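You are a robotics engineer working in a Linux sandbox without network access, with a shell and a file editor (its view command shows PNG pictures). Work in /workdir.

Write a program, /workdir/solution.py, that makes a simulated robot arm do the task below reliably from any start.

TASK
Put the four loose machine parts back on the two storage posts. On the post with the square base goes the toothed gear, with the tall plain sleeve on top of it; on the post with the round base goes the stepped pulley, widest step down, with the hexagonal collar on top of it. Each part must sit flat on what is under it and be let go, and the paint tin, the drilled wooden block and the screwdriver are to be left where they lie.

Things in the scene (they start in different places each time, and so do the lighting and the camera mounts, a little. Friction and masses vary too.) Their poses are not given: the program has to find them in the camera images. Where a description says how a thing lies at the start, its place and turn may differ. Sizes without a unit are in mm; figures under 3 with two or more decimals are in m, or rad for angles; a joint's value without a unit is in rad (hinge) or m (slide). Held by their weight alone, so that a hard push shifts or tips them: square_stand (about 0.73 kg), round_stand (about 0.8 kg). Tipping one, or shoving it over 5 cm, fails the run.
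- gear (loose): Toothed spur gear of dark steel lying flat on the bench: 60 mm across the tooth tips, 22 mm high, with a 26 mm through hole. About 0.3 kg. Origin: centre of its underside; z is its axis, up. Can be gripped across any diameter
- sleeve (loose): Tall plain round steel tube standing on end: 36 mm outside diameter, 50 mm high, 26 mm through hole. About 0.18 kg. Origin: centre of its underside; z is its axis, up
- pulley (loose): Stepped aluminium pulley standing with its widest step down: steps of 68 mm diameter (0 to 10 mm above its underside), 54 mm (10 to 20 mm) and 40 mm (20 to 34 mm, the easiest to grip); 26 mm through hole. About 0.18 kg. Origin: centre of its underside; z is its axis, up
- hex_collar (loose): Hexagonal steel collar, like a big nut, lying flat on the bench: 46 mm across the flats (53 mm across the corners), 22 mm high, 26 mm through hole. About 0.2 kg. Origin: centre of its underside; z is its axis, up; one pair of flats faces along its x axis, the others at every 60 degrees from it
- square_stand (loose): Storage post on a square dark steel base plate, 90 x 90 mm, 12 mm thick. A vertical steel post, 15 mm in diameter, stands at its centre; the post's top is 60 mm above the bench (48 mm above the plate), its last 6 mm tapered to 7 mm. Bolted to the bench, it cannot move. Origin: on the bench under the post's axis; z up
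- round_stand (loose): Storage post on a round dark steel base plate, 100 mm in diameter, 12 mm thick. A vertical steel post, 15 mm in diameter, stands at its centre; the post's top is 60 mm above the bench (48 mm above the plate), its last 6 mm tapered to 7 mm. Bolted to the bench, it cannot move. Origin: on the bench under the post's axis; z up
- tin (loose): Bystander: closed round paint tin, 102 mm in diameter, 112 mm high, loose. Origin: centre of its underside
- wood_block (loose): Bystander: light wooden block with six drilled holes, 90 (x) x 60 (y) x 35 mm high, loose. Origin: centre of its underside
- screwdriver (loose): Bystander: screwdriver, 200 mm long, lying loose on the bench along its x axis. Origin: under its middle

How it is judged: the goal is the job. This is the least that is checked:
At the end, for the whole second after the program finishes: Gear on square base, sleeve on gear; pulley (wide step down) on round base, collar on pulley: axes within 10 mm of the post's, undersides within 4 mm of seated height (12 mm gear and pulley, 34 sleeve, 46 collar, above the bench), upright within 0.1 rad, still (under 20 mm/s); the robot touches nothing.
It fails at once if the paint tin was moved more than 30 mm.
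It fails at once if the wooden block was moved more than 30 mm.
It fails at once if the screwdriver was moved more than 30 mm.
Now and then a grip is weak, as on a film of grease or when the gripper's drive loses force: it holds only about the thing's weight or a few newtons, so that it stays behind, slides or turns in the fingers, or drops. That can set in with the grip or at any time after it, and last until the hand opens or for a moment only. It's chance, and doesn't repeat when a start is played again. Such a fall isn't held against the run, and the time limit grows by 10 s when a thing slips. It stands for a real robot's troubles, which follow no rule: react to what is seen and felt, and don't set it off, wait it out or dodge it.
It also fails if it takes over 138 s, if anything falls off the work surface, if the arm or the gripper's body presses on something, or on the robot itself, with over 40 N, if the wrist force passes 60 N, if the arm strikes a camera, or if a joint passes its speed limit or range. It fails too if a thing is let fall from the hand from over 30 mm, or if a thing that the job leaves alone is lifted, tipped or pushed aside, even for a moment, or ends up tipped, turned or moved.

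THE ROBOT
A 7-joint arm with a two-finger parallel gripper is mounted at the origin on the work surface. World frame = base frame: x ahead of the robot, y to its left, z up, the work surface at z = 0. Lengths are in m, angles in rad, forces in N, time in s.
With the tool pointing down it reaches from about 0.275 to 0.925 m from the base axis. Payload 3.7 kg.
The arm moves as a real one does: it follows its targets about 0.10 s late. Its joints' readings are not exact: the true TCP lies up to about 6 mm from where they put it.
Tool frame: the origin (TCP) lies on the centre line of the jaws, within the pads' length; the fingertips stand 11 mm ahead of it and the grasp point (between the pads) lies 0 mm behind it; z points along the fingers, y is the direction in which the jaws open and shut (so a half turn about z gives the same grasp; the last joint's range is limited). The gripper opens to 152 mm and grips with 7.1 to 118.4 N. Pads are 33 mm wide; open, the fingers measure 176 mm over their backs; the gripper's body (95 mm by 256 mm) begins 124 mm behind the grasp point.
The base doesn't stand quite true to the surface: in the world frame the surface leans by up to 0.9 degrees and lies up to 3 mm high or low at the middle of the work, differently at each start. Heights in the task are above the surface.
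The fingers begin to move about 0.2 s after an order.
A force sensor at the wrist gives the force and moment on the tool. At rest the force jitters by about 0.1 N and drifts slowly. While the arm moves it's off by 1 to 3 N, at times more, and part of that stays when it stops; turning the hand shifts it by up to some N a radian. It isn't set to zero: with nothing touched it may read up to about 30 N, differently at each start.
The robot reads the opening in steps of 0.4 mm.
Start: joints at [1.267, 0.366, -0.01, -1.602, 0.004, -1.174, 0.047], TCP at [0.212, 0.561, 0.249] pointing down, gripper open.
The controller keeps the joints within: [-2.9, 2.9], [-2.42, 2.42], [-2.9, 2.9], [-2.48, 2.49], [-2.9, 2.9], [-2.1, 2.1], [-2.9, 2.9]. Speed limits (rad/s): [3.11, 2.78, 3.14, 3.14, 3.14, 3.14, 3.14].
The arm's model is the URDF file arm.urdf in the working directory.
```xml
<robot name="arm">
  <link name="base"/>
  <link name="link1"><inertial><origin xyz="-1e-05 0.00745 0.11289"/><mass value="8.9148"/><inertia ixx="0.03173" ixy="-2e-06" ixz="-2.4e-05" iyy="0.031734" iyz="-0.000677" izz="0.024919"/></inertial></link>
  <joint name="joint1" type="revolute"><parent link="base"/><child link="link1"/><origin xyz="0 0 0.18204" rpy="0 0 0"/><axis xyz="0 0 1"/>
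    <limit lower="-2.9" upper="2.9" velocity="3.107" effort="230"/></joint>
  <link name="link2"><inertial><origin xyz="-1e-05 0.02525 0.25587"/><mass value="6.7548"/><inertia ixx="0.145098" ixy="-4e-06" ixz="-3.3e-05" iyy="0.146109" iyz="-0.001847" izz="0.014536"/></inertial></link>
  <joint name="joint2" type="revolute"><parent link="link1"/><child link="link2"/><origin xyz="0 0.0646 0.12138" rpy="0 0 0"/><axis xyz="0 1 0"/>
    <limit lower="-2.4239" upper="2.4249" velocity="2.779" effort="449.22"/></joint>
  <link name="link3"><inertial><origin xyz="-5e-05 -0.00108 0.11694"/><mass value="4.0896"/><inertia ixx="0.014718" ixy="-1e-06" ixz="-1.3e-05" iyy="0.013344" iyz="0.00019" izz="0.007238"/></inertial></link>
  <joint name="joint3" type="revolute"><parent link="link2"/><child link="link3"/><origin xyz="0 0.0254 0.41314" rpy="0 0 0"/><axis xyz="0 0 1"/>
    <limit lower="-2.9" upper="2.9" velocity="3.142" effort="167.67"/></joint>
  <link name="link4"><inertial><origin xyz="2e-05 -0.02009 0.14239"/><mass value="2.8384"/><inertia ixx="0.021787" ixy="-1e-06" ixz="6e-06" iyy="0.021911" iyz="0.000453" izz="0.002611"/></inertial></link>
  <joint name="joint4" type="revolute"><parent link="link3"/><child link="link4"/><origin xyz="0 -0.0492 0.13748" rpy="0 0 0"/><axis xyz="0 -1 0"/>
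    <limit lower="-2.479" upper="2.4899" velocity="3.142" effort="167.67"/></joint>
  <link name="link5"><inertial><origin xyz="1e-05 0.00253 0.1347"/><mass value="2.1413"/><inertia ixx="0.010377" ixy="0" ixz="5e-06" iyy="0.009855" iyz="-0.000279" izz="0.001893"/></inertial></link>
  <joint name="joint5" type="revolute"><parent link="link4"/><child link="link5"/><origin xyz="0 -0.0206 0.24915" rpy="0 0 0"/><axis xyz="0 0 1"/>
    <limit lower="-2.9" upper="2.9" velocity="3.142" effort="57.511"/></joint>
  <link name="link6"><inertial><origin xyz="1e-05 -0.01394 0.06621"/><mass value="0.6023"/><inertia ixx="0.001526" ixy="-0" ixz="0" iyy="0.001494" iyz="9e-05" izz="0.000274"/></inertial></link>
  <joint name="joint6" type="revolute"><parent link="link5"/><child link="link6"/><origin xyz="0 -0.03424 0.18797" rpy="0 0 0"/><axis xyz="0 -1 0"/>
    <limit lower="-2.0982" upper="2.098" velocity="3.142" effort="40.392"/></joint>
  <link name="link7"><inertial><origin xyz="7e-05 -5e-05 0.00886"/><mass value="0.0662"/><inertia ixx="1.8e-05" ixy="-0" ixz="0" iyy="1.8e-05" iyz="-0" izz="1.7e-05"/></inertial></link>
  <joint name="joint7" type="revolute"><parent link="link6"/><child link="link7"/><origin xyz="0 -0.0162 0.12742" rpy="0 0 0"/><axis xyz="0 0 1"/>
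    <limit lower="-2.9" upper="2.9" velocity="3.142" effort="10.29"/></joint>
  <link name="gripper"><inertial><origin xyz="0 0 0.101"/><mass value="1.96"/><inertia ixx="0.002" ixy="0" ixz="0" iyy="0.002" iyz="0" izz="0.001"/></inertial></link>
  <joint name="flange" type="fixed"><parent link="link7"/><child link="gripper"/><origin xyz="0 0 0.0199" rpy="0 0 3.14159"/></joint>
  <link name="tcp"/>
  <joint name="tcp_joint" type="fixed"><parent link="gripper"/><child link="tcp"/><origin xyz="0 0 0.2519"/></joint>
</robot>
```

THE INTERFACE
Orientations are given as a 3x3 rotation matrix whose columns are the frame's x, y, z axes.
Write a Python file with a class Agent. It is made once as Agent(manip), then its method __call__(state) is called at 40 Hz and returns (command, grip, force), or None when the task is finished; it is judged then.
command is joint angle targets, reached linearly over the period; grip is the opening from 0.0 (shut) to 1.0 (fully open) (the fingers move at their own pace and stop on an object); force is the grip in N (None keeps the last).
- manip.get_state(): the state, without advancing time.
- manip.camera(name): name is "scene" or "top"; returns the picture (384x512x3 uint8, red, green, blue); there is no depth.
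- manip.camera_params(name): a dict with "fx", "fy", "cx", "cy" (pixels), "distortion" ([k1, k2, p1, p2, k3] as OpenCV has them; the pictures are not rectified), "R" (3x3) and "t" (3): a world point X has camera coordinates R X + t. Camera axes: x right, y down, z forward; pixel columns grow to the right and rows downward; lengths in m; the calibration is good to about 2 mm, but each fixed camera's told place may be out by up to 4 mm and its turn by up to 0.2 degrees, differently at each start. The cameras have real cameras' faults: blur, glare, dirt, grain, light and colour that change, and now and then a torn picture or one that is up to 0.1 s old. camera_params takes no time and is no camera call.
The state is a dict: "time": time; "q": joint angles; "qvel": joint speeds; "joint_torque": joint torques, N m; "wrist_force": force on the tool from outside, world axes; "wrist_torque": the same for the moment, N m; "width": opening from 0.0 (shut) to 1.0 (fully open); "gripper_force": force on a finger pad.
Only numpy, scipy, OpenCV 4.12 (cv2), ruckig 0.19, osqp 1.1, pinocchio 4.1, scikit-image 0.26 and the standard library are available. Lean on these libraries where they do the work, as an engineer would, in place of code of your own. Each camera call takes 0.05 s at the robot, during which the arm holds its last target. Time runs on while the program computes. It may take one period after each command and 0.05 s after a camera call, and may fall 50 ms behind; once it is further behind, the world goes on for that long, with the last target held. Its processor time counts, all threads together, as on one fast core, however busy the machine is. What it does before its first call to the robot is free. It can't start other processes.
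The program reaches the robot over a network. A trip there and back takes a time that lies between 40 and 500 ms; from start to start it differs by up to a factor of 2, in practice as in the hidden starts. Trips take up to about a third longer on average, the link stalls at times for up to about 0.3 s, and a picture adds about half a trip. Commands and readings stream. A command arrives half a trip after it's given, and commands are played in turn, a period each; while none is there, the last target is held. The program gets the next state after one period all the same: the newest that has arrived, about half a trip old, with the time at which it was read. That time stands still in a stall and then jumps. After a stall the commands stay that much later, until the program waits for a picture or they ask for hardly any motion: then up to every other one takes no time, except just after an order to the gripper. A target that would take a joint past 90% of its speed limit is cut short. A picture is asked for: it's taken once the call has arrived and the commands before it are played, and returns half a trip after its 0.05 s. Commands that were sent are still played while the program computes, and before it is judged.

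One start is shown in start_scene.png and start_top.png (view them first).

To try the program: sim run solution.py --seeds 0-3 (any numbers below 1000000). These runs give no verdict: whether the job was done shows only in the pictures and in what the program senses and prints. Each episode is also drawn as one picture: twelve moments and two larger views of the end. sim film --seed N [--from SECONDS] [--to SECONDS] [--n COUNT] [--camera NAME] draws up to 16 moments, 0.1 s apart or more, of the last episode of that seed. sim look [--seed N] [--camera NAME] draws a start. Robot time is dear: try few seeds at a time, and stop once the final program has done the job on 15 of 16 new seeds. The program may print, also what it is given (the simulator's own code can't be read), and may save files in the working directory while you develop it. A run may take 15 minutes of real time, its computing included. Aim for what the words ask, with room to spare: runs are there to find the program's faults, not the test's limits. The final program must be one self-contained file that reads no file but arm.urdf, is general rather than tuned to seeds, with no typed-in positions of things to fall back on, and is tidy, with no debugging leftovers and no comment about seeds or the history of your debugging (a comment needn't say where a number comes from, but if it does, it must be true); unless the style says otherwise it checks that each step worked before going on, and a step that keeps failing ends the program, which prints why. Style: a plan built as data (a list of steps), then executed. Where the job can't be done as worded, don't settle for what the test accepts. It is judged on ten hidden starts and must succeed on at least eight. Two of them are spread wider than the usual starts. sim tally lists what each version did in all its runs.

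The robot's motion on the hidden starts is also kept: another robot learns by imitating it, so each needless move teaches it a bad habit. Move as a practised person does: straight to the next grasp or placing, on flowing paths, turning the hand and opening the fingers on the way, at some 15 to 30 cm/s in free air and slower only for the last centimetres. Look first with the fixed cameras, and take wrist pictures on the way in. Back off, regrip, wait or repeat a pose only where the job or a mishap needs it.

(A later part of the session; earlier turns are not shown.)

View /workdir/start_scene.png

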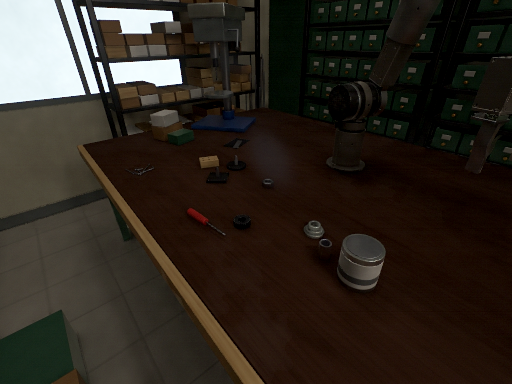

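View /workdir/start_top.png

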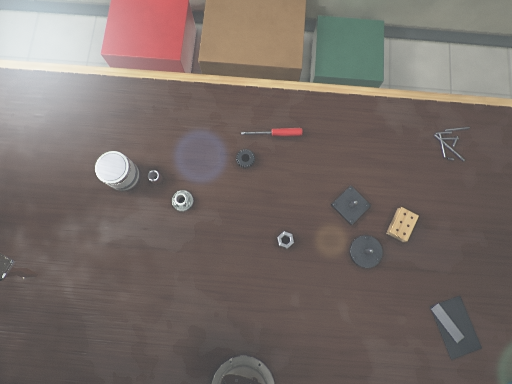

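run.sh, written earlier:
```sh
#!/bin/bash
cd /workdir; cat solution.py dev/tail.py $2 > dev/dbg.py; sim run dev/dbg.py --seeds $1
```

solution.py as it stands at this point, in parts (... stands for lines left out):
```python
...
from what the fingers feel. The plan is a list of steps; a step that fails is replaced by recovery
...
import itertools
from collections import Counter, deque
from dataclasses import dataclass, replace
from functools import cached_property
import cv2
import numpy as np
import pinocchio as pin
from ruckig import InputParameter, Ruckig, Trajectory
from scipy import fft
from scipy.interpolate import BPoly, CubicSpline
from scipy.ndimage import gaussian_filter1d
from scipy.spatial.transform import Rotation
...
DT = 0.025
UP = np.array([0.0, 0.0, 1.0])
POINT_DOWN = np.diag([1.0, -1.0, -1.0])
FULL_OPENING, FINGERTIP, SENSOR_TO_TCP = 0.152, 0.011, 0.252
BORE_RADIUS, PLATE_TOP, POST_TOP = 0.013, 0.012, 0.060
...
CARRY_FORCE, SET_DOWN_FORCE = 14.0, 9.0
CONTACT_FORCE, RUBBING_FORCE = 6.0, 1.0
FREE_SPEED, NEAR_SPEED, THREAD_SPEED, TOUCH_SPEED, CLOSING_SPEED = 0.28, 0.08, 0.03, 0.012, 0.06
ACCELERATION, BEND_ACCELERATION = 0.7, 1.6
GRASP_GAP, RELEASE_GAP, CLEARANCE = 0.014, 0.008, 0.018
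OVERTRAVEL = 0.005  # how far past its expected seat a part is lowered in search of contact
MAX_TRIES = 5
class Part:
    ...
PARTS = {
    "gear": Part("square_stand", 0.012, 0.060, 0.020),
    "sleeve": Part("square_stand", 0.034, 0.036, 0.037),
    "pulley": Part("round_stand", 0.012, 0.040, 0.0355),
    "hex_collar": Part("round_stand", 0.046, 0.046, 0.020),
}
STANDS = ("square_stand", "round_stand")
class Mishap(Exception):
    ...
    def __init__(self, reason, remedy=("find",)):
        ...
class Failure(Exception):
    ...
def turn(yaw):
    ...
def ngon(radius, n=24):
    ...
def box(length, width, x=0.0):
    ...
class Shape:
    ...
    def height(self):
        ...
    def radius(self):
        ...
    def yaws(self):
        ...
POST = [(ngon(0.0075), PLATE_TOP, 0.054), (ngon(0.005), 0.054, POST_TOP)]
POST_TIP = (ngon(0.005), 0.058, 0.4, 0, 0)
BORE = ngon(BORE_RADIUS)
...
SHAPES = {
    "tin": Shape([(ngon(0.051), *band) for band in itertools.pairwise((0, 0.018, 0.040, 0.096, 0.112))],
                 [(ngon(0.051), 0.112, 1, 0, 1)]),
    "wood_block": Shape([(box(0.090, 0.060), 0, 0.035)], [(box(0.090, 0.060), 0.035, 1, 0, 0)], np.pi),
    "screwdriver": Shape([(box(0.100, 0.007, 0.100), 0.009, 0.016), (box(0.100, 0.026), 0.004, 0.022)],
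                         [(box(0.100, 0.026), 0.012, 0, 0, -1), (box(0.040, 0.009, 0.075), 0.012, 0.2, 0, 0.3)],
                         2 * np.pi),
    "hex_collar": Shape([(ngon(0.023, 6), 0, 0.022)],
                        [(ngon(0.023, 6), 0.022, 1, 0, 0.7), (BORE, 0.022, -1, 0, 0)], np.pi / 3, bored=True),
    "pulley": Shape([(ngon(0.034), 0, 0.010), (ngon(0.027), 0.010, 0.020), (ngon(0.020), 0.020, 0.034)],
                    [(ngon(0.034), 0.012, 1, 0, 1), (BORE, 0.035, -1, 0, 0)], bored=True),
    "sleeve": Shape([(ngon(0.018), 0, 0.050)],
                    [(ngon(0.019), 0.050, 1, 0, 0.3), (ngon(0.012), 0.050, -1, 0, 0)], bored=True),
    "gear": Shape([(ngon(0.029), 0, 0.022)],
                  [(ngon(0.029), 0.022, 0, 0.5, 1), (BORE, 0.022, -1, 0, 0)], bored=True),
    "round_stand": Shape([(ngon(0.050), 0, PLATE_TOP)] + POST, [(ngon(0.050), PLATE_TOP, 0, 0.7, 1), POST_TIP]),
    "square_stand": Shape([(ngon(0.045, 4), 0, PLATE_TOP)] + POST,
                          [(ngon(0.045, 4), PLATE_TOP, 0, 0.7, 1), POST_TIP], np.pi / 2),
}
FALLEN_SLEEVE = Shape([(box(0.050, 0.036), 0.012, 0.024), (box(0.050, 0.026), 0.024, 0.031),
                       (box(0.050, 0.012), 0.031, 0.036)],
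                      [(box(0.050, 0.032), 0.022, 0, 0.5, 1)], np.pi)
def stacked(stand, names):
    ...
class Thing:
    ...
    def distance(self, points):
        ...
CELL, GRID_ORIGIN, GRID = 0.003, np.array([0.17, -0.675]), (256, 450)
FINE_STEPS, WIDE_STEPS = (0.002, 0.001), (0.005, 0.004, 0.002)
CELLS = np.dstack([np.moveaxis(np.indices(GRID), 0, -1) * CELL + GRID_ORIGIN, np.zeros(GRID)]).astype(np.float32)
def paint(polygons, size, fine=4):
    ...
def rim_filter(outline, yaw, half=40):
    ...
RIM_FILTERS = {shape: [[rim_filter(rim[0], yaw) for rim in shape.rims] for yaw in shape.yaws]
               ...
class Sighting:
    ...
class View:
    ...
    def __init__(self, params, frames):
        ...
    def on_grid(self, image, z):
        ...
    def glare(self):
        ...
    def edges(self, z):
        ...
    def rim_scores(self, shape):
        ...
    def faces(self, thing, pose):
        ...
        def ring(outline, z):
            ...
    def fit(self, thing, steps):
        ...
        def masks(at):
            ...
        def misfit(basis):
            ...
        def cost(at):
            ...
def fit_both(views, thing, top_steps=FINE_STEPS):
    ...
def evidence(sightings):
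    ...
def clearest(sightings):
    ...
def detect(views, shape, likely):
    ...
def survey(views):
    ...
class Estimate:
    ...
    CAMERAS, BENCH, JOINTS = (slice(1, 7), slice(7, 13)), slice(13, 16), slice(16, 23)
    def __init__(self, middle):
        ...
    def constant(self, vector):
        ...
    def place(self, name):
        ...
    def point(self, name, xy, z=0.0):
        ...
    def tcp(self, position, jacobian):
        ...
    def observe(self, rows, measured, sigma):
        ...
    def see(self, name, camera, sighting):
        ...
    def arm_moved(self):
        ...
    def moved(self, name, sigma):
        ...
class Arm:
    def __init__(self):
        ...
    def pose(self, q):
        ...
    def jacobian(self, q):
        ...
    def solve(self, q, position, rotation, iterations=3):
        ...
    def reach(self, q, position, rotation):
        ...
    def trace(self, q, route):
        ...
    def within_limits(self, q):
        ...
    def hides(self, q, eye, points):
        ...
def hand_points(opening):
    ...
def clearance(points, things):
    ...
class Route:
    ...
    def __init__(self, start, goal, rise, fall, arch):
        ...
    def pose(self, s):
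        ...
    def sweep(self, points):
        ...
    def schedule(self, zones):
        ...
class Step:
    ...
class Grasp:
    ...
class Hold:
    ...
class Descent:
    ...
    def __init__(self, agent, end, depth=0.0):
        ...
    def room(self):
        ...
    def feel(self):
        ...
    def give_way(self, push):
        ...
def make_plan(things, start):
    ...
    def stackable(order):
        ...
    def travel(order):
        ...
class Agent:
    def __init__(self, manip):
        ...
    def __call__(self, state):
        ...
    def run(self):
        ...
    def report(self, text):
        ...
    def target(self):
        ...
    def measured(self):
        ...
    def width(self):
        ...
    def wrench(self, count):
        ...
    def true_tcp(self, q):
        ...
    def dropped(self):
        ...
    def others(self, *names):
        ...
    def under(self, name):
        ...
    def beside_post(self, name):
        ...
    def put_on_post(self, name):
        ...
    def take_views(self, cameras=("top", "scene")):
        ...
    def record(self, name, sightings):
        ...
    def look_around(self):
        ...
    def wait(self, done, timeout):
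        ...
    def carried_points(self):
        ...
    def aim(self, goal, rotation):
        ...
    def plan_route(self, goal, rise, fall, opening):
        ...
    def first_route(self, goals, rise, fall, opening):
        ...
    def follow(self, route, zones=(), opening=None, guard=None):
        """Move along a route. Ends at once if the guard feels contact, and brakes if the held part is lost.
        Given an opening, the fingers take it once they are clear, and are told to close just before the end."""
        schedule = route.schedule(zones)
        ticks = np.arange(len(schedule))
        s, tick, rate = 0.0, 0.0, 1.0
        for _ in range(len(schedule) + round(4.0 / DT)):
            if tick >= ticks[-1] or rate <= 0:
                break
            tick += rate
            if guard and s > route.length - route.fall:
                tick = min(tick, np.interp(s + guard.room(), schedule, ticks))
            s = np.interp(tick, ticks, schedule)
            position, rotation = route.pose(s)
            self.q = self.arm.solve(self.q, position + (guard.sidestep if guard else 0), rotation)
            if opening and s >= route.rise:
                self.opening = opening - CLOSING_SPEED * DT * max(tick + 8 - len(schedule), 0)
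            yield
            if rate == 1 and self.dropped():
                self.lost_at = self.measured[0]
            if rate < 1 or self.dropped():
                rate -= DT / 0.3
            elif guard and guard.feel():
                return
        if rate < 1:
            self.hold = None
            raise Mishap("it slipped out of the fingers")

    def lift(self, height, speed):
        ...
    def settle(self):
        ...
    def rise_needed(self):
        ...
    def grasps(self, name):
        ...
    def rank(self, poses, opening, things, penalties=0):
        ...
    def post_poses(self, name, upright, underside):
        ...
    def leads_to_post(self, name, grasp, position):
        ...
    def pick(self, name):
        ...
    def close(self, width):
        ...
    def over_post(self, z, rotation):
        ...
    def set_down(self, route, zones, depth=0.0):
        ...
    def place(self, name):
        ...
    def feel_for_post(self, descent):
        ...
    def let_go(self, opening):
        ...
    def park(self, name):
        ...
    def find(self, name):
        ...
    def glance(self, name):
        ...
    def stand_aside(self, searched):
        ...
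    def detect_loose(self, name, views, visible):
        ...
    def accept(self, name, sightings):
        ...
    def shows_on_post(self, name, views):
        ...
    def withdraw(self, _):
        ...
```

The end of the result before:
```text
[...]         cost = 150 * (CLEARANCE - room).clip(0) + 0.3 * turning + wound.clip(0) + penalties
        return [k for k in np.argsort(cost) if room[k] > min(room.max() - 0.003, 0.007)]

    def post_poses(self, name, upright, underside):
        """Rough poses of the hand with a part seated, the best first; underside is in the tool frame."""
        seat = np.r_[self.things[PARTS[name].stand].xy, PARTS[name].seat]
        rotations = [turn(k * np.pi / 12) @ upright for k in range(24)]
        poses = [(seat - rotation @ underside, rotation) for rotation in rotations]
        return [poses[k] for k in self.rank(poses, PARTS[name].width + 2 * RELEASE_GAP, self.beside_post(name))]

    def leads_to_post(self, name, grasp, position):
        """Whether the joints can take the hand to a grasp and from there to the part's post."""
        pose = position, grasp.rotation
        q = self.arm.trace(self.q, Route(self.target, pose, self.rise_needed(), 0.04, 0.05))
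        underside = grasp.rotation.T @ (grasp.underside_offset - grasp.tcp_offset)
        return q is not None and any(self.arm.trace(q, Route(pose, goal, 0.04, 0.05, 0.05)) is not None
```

```bash
cd /workdir && sed -i 's|for _ in range(len(schedule) + round(4.0 / DT)):|for _ in range(len(schedule) + round(8.0 / DT)):|' solution.py && grep -n "8.0 / DT" solution.py && sim run solution.py --seeds 100-103
```

```text
785:        for _ in range(len(schedule) + round(8.0 / DT)):
seed 100: ran (33.6 s, 0.5 s of it while the program computed)
  peaks (forces smoothed over 0.04 s; joint_speed as a share of its limit): {'wrist_N': 18.85, 'joint_speed': 0.2}
  printed:
    19.2 s, place sleeve: it slipped out of the fingers
    All four parts are on their posts.
seed 101: ran (39.56 s, 1.48 s of it while the program computed)
  peaks (forces smoothed over 0.04 s; joint_speed as a share of its limit): {'wrist_N': 17.23, 'joint_speed': 0.23}
  printed:
    20.6 s, place hex_collar: it slipped out of the fingers
    25.8 s, place hex_collar: it was not felt to sit at its height
    All four parts are on their posts.
seed 102: ran (34.33 s, 1.02 s of it while the program computed)
  peaks (forces smoothed over 0.04 s; joint_speed as a share of its limit): {'wrist_N': 17.83, 'joint_speed': 0.19}
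  printed:
    13.5 s, place gear: it slipped out of the fingers
    All four parts are on their posts.
seed 103: ran (32.48 s, 1.18 s of it while the program computed)
  peaks (forces smoothed over 0.04 s; joint_speed as a share of its limit): {'wrist_N': 16.1, 'joint_speed': 0.22}
  printed:
    11.4 s, place hex_collar: it slipped out of the fingers
    All four parts are on their posts.
seed 100 drawn, picture: /workdir/pics/film_55_100.png
seed 101 drawn, picture: /workdir/pics/film_55_101.png
seed 102 drawn, picture: /workdir/pics/film_55_102.png
seed 103 drawn, picture: /workdir/pics/film_55_103.png
4 run
```

View /workdir/pics/film_55_101.png

```bash
cd /workdir && cat > dev/ends.py <<'E'
import sys,glob,cv2,numpy as np
rows=[]
for s in sys.argv[2:]:
    f=sorted(glob.glob(f'pics/film_*_{s}.png'),key=lambda p:int(p.split('_')[1]))[-1]
    im=cv2.imread(f)[675:]
    cv2.putText(im,s,(10,440),0,1,(0,0,255),2)
    rows.append(im)
cv2.imwrite(sys.argv[1],np.vstack(rows))
E
python3 dev/ends.py data/ends_a.png 100 102 103; sim tally | tail -3
```

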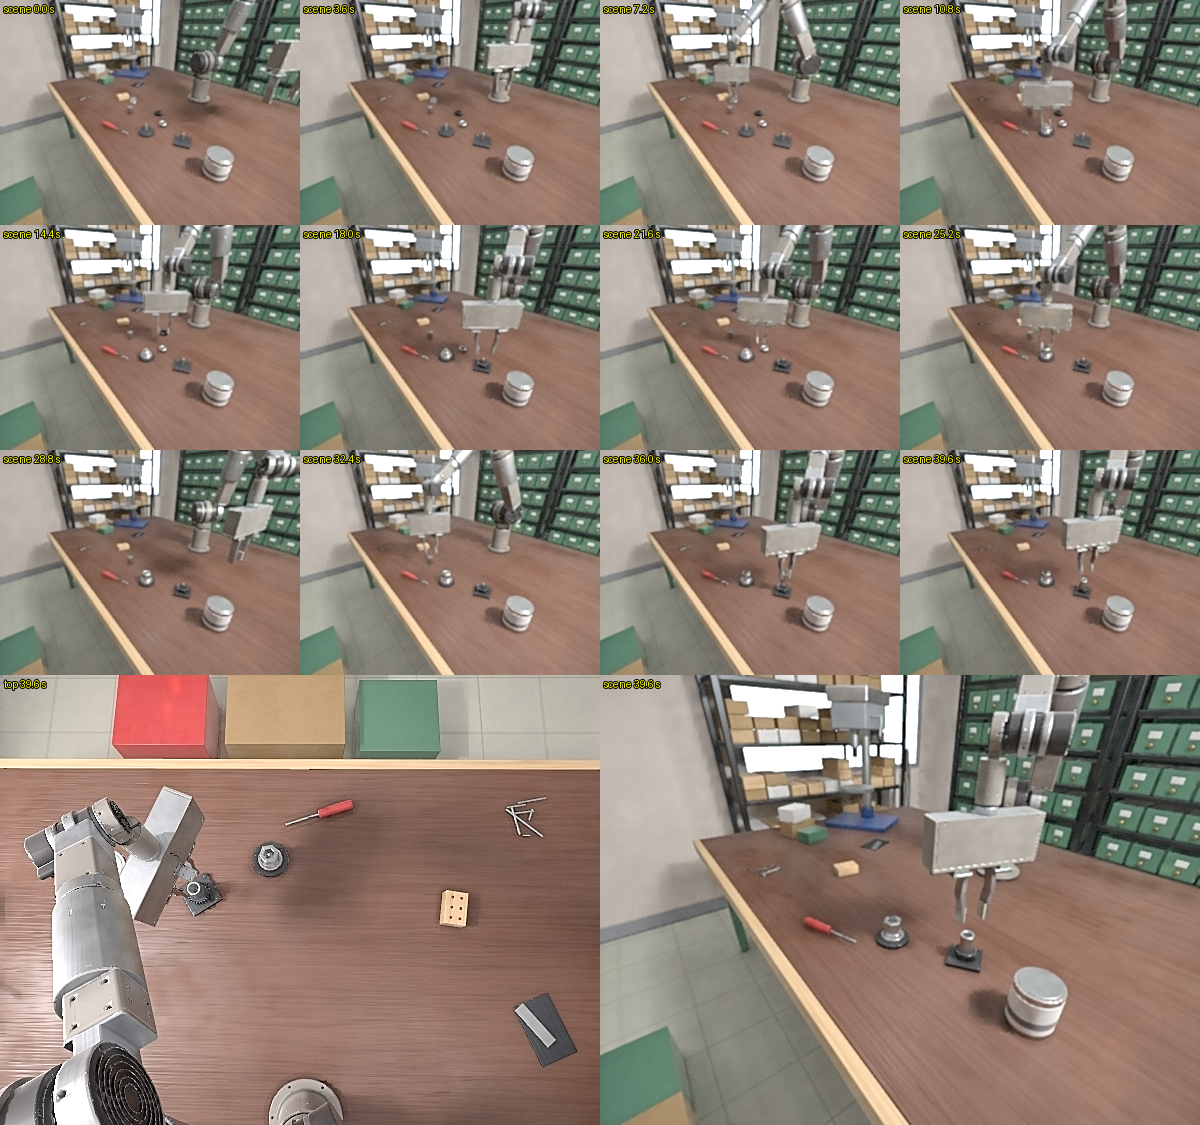

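```text
version 8, dev/dbg.py: 3 runs, on seeds 18-20; peak wrist force 17 N, highest fall 12 mm, largest shift of a thing to be left alone 0 mm
version 9, dev/dbg.py: 1 runs, on seeds 17; peak wrist force 22 N, highest fall 1 mm, largest shift of a thing to be left alone 0 mm
version 10, solution.py as it stands: 4 runs, on seeds 100-103; peak wrist force 19 N, highest fall 0 mm, largest shift of a thing to be left alone 0 mm
```

View /workdir/data/ends_a.png

```bash
cd /workdir && sim run solution.py --seeds 104-109
```

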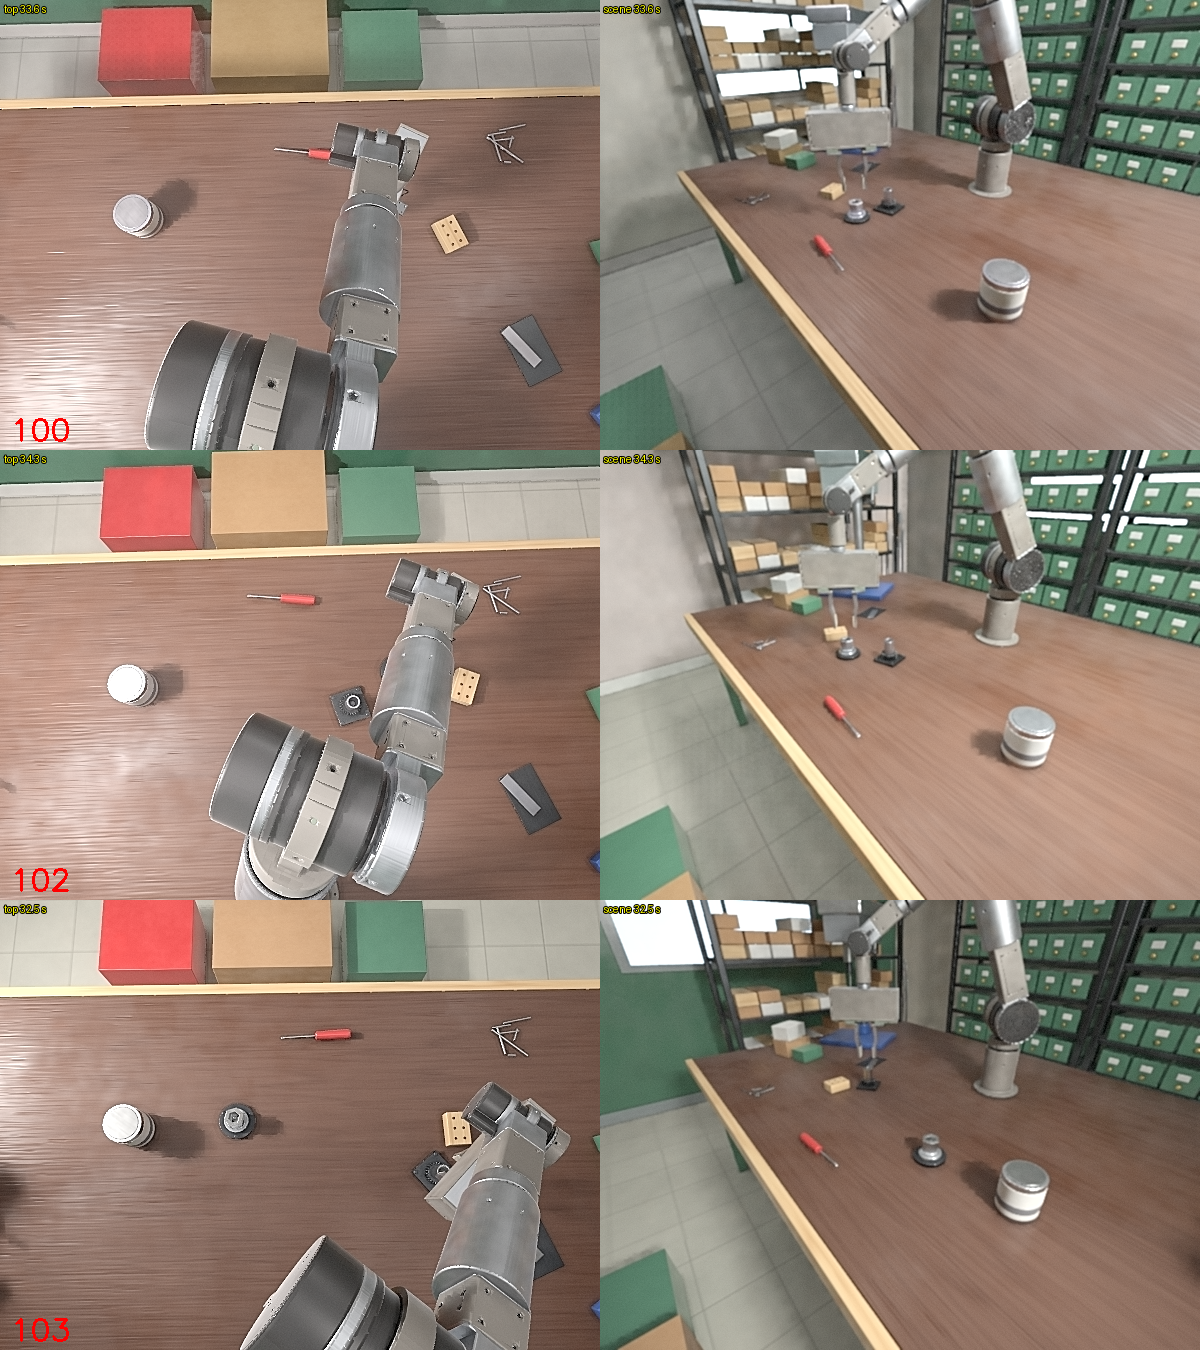

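```text
seed 104: ran (32.32 s, 0.84 s of it while the program computed)
  peaks (forces smoothed over 0.04 s; joint_speed as a share of its limit): {'wrist_N': 18.99, 'joint_speed': 0.33}
  printed:
    24.1 s, place hex_collar: it slipped out of the fingers
    All four parts are on their posts.
seed 105: ran (42.36 s, 0.81 s of it while the program computed)
  peaks (forces smoothed over 0.04 s; joint_speed as a share of its limit): {'wrist_N': 18.32, 'joint_speed': 0.2}
  printed:
    12.6 s, place pulley: it slipped out of the fingers
    28.6 s, place sleeve: it slipped out of the fingers
    All four parts are on their posts.
seed 106: ran (35.77 s, 1.18 s of it while the program computed)
  peaks (forces smoothed over 0.04 s; joint_speed as a share of its limit): {'wrist_N': 17.04, 'joint_speed': 0.23}
  printed:
    13.8 s, place gear: it slipped out of the fingers
    All four parts are on their posts.
seed 107: ran (38.34 s, 1.14 s of it while the program computed)
  peaks (forces smoothed over 0.04 s; joint_speed as a share of its limit): {'wrist_N': 19.73, 'joint_speed': 0.23}
  printed:
    19.6 s, place sleeve: it slipped out of the fingers
    All four parts are on their posts.
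seed 108: ran (34.92 s, 0.85 s of it while the program computed)
  peaks (forces smoothed over 0.04 s; joint_speed as a share of its limit): {'wrist_N': 19.09, 'joint_speed': 0.24}
  printed:
    20.2 s, place hex_collar: it was not felt to sit at its height
    All four parts are on their posts.
seed 109: ran (41.19 s, 0.91 s of it while the program computed)
  peaks (forces smoothed over 0.04 s; joint_speed as a share of its limit): {'wrist_N': 18.19, 'joint_speed': 0.25}
  printed:
    20.7 s, place hex_collar: it was not felt to sit at its height
    27.6 s, place sleeve: it slipped out of the fingers
    All four parts are on their posts.
seed 104 drawn, picture: /workdir/pics/film_61_104.png
seed 105 drawn, picture: /workdir/pics/film_61_105.png
seed 106 drawn, picture: /workdir/pics/film_61_106.png
seed 107 drawn, picture: /workdir/pics/film_61_107.png
seed 108 drawn, picture: /workdir/pics/film_61_108.png
seed 109 drawn, picture: /workdir/pics/film_61_109.png
6 run
```

```bash
cd /workdir && cat dev/run.sh dev/tail.py dev/show.py dev/plot.py; python3 dev/ends.py data/ends_b.png 104 105 106; python3 dev/ends.py data/ends_c.png 107 108 109; sim tally | tail -1
```

View /workdir/pics/film_61_108.png

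```text
#!/bin/bash
cd /workdir; cat solution.py dev/tail.py $2 > dev/dbg.py; sim run dev/dbg.py --seeds $1

import pickle
_Base = Agent
class Agent(_Base):
    def __init__(s, m):
        super().__init__(m)
        s.id='%08d'%int(abs(m.camera_params('top')['t'][0])*1e8%1e8); s.f=open('logs/%s.log'%s.id,'wb'); s.tag=''; s.nv=0
        print('id',s.id)
    def __call__(s, st):
        r=super().__call__(st)
        if r is not None:
            r=s.tamper(r)
            pickle.dump(dict(st,tag=s.tag,cmd=s.target[0],p=s.arm.pose(st['q'])[0],grip=r[1],force=r[2],qc=r[0]),s.f); s.f.flush()
        return r
    def tamper(s,r): return r
    def take_views(s,cameras=("top","scene")):
        d={}
        for c in cameras: d['p_'+c]=s.manip.camera_params(c); d[c]=[s.manip.camera(c) for _ in range(3)]
        d['q']=s.q; d['things']={n:(t.xy,t.yaw,t.z) for n,t in s.things.items()}; d['placed']=set(s.placed); d['tag']=s.tag
        pickle.dump(d,open(('data/c%s.pkl'%s.id) if s.nv==0 else 'logs/v%s_%d.pkl'%(s.id,s.nv),'wb')); s.nv+=1
        return [View(d['p_'+c],d[c]) for c in cameras]
    def pick(s,n):
        s.tag=n+' pick'; s.n=n; yield from super().pick(n)
    def close(s,w):
        s.tag=s.n+' close'; o=yield from super().close(w)
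        t=s.things[s.n]; rows=s.target[1].T@(s.estimate.point(s.n,t.xy)-s.true_tcp(s.states[-1]['q']))
        print('%.1f %s w %.1f touch %s pred %.1f'%(s.states[-1]['time'],s.n,s.width*1e3,o if o is None else round(o*1e3,1),(rows@s.estimate.x)[1]*1e3)); return o
    def place(s,n):
        s.tag=n+' place'; yield from super().place(n)
    def find(s,n):
        s.tag=n+' find'; yield from super().find(n); print('%.1f found'%s.states[-1]['time'],n,n in s.placed,s.things[n].xy.round(3),s.things[n].z,s.things[n].shape is FALLEN_SLEEVE)
    def let_go(s,o):
        if s.tag.endswith('place'):
            d=_D[-1]; print('   %.1f seat %.1f side %s contact %s'%(s.states[-1]['time'],(s.measured[0][2]-d.seat)*1e3,(d.sidestep[:2]*1e3).round(1),None if d.contact is None else d.contact[:3].round(1)))
            s.tag=s.n+' open'
        yield from super().let_go(o)
_D=[]
_i=Descent.__init__
def _init(s,*a): _i(s,*a); _D.append(s)
Descent.__init__=_init
import pickle,sys,numpy as np
np.set_printoptions(precision=2,suppress=True,linewidth=200,floatmode='fixed')
L=[];f=open('logs/%s.log'%sys.argv[1],'rb')
while 1:
    try: L.append(pickle.load(f))
    except Exception: break
for tag in sys.argv[2:]:
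    tag,a,b,c=(tag.split(':')+['','',''])[:4]
    S=[l for l in L if l['tag']==tag]; f0=S[0]['wrist_force']; m0=S[0]['wrist_torque']; print(tag,len(S),f0,m0)
    for l in S[slice(*[int(x) if x else None for x in (a,b,c)])]:
        print('%.3f z %.1f %.1f g %.1f w %.1f gf %.1f'%(l['time'],l['cmd'][2]*1e3,l['p'][2]*1e3,l['grip']*152,l['width']*152,l['gripper_force']),l['wrist_force']-f0,(l['wrist_torque']-m0)*10)
import pickle,sys,numpy as np,cv2
L=[];f=open('logs/%s.log'%sys.argv[1],'rb')
while 1:
    try: L.append(pickle.load(f))
    except Exception: break
t=np.array([l['time'] for l in L]); P=np.array([l['p'] for l in L]); C=np.array([l['cmd'] for l in L]); F=np.array([l['wrist_force'] for l in L]); F-=F[0]
W=1900;H=220; rows=[]
def panel(ys,lo,hi,name):
    im=np.full((H,W,3),255,'u1')
    for s in range(int(t[-1])+1):
        x=int(s/t[-1]*W); cv2.line(im,(x,0),(x,H),(230,230,230)); cv2.putText(im,str(s),(x,H-3),0,.35,(0,0,0))
    for y,c in zip(ys,[(0,0,255),(0,150,0),(255,0,0),(0,0,0)]):
        cv2.polylines(im,[np.c_[t/t[-1]*W,np.clip((hi-y)/(hi-lo),-1,2)*H].astype('i4')],False,c,1,cv2.LINE_AA)
    cv2.putText(im,'%s %g..%g'%(name,lo,hi),(5,15),0,.5,(0,0,0)); rows.append(im)
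panel([C[:,2],P[:,2]],0,.26,'z'); panel([np.r_[0,np.linalg.norm(np.diff(C,axis=0),axis=1)*40]],0,.35,'speed')
panel(F.T,-8,8,'F'); panel([np.array([l[k] for l in L])*m for k,m in(('grip',152),('width',152),('gripper_force',4))],0,160,'grip')
panel(np.array([l['qc'] for l in L]).T[[0,4,5,6]],-3,3,'q')
cv2.imwrite('/tmp/p.png',np.vstack(rows))
version 10, solution.py as it stands: 10 runs, on seeds 100-109; peak wrist force 20 N, highest fall 0 mm, largest shift of a thing to be left alone 0 mm
```

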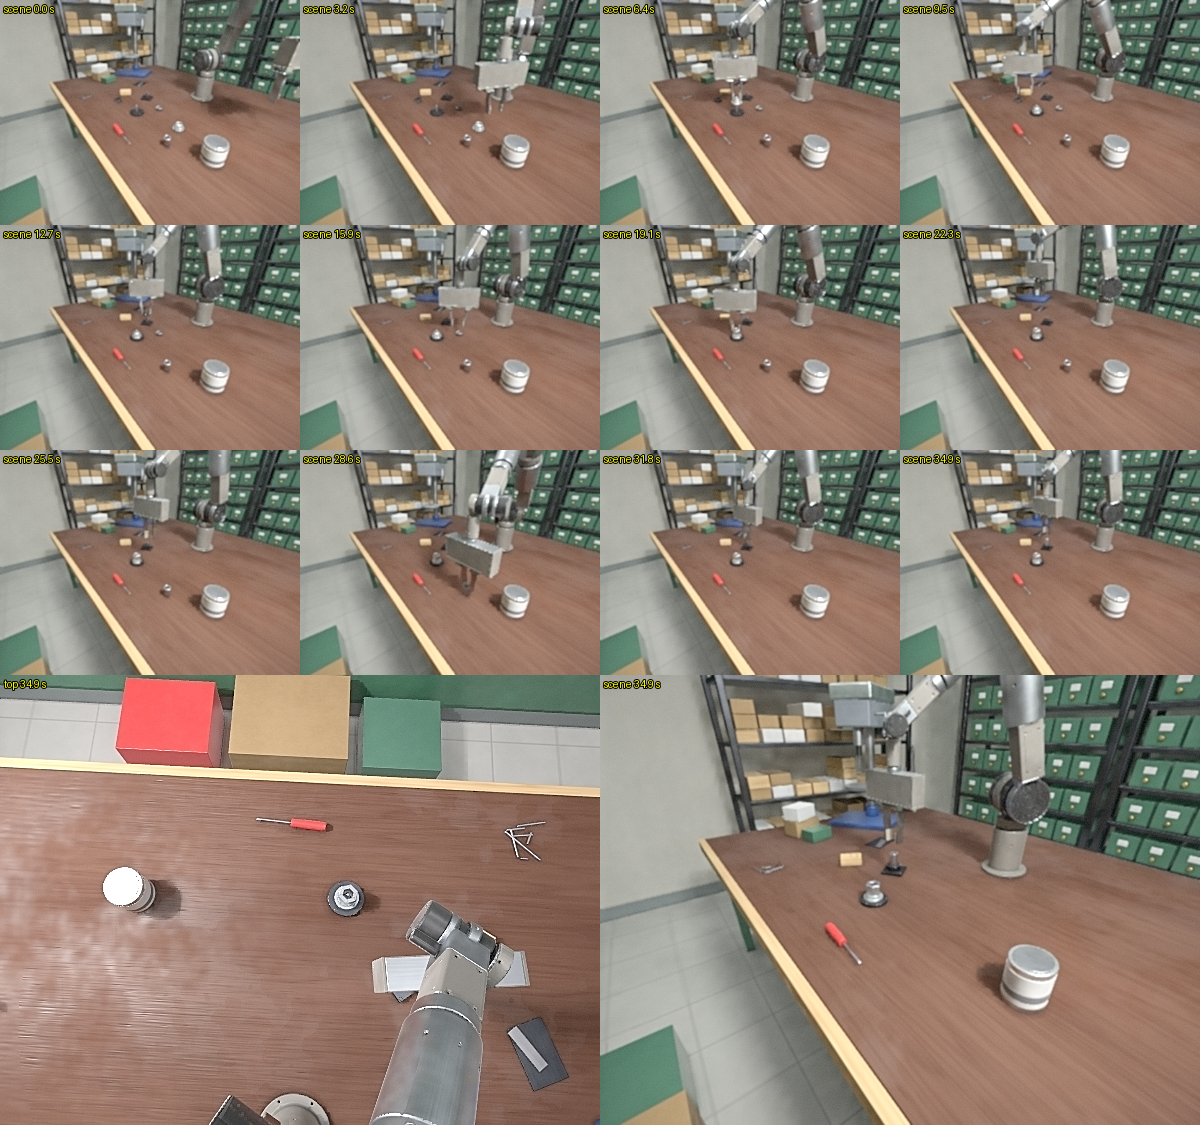

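```bash
cd /workdir && dev/run.sh 108-109
```

View /workdir/data/ends_b.png

View /workdir/data/ends_c.png

```text
seed 108: ran (38.34 s, 0.99 s of it while the program computed)
  peaks (forces smoothed over 0.04 s; joint_speed as a share of its limit): {'wrist_N': 18.75, 'joint_speed': 0.25}
  printed:
    id 01712303
    4.8 pulley w 39.4 touch 1.6 pred -0.6
    5.5 s, place pulley: it slipped out of the fingers
    8.7 found pulley False [0.492 0.199] 0.0 False
    12.5 pulley w 39.4 touch -0.9 pred 0.1
       16.1 seat -1.0 side [0. 0.] contact [-1.   0.2 11.1]
    19.1 gear w 60.7 touch -1.3 pred -0.0
       22.1 seat 1.0 side [0. 0.] contact [-0.5  0.6  5.3]
    25.2 hex_collar w 45.7 touch 0.0 pred -0.4
       27.8 seat -0.9 side [0. 0.] contact [-1.6  1.5 13.5]
    31.4 sleeve w 34.5 touch 1.2 pred 0.8
       35.7 seat -1.3 side [0. 0.] contact [-0.9  0.3 10.9]
    All four parts are on their posts.
seed 109: ran (35.7 s, 0.42 s of it while the program computed)
  peaks (forces smoothed over 0.04 s; joint_speed as a share of its limit): {'wrist_N': 18.13, 'joint_speed': 0.25}
  printed:
    id 02483702
    4.3 gear w 60.7 touch 1.5 pred -0.8
    5.0 s, place gear: it slipped out of the fingers
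    5.6 found gear False [0.579 0.344] 0.0 False
    7.5 gear w 59.6 touch -4.9 pred 0.1
    8.4 s, place gear: it slipped out of the fingers
    9.0 found gear False [0.572 0.341] 0.0 False
    11.2 gear w 59.6 touch 0.0 pred -0.5
       13.7 seat 0.6 side [0. 0.] contact [-1.1 -0.2  7.6]
    17.3 pulley w 39.7 touch -2.8 pred -0.9
       20.5 seat 1.0 side [0. 0.] contact [-0.9  0.6  5.9]
    23.5 hex_collar w 45.7 touch -1.2 pred 0.0
       26.0 seat 0.5 side [0. 0.] contact [-0.6  0.9  6. ]
    28.5 sleeve w 36.4 touch 0.0 pred 0.2
       33.2 seat -2.6 side [0. 0.] contact [-1.7 -0.2 13.3]
    All four parts are on their posts.
seed 108 drawn, picture: /workdir/pics/film_63_108.png
seed 109 drawn, picture: /workdir/pics/film_63_109.png
2 run
```

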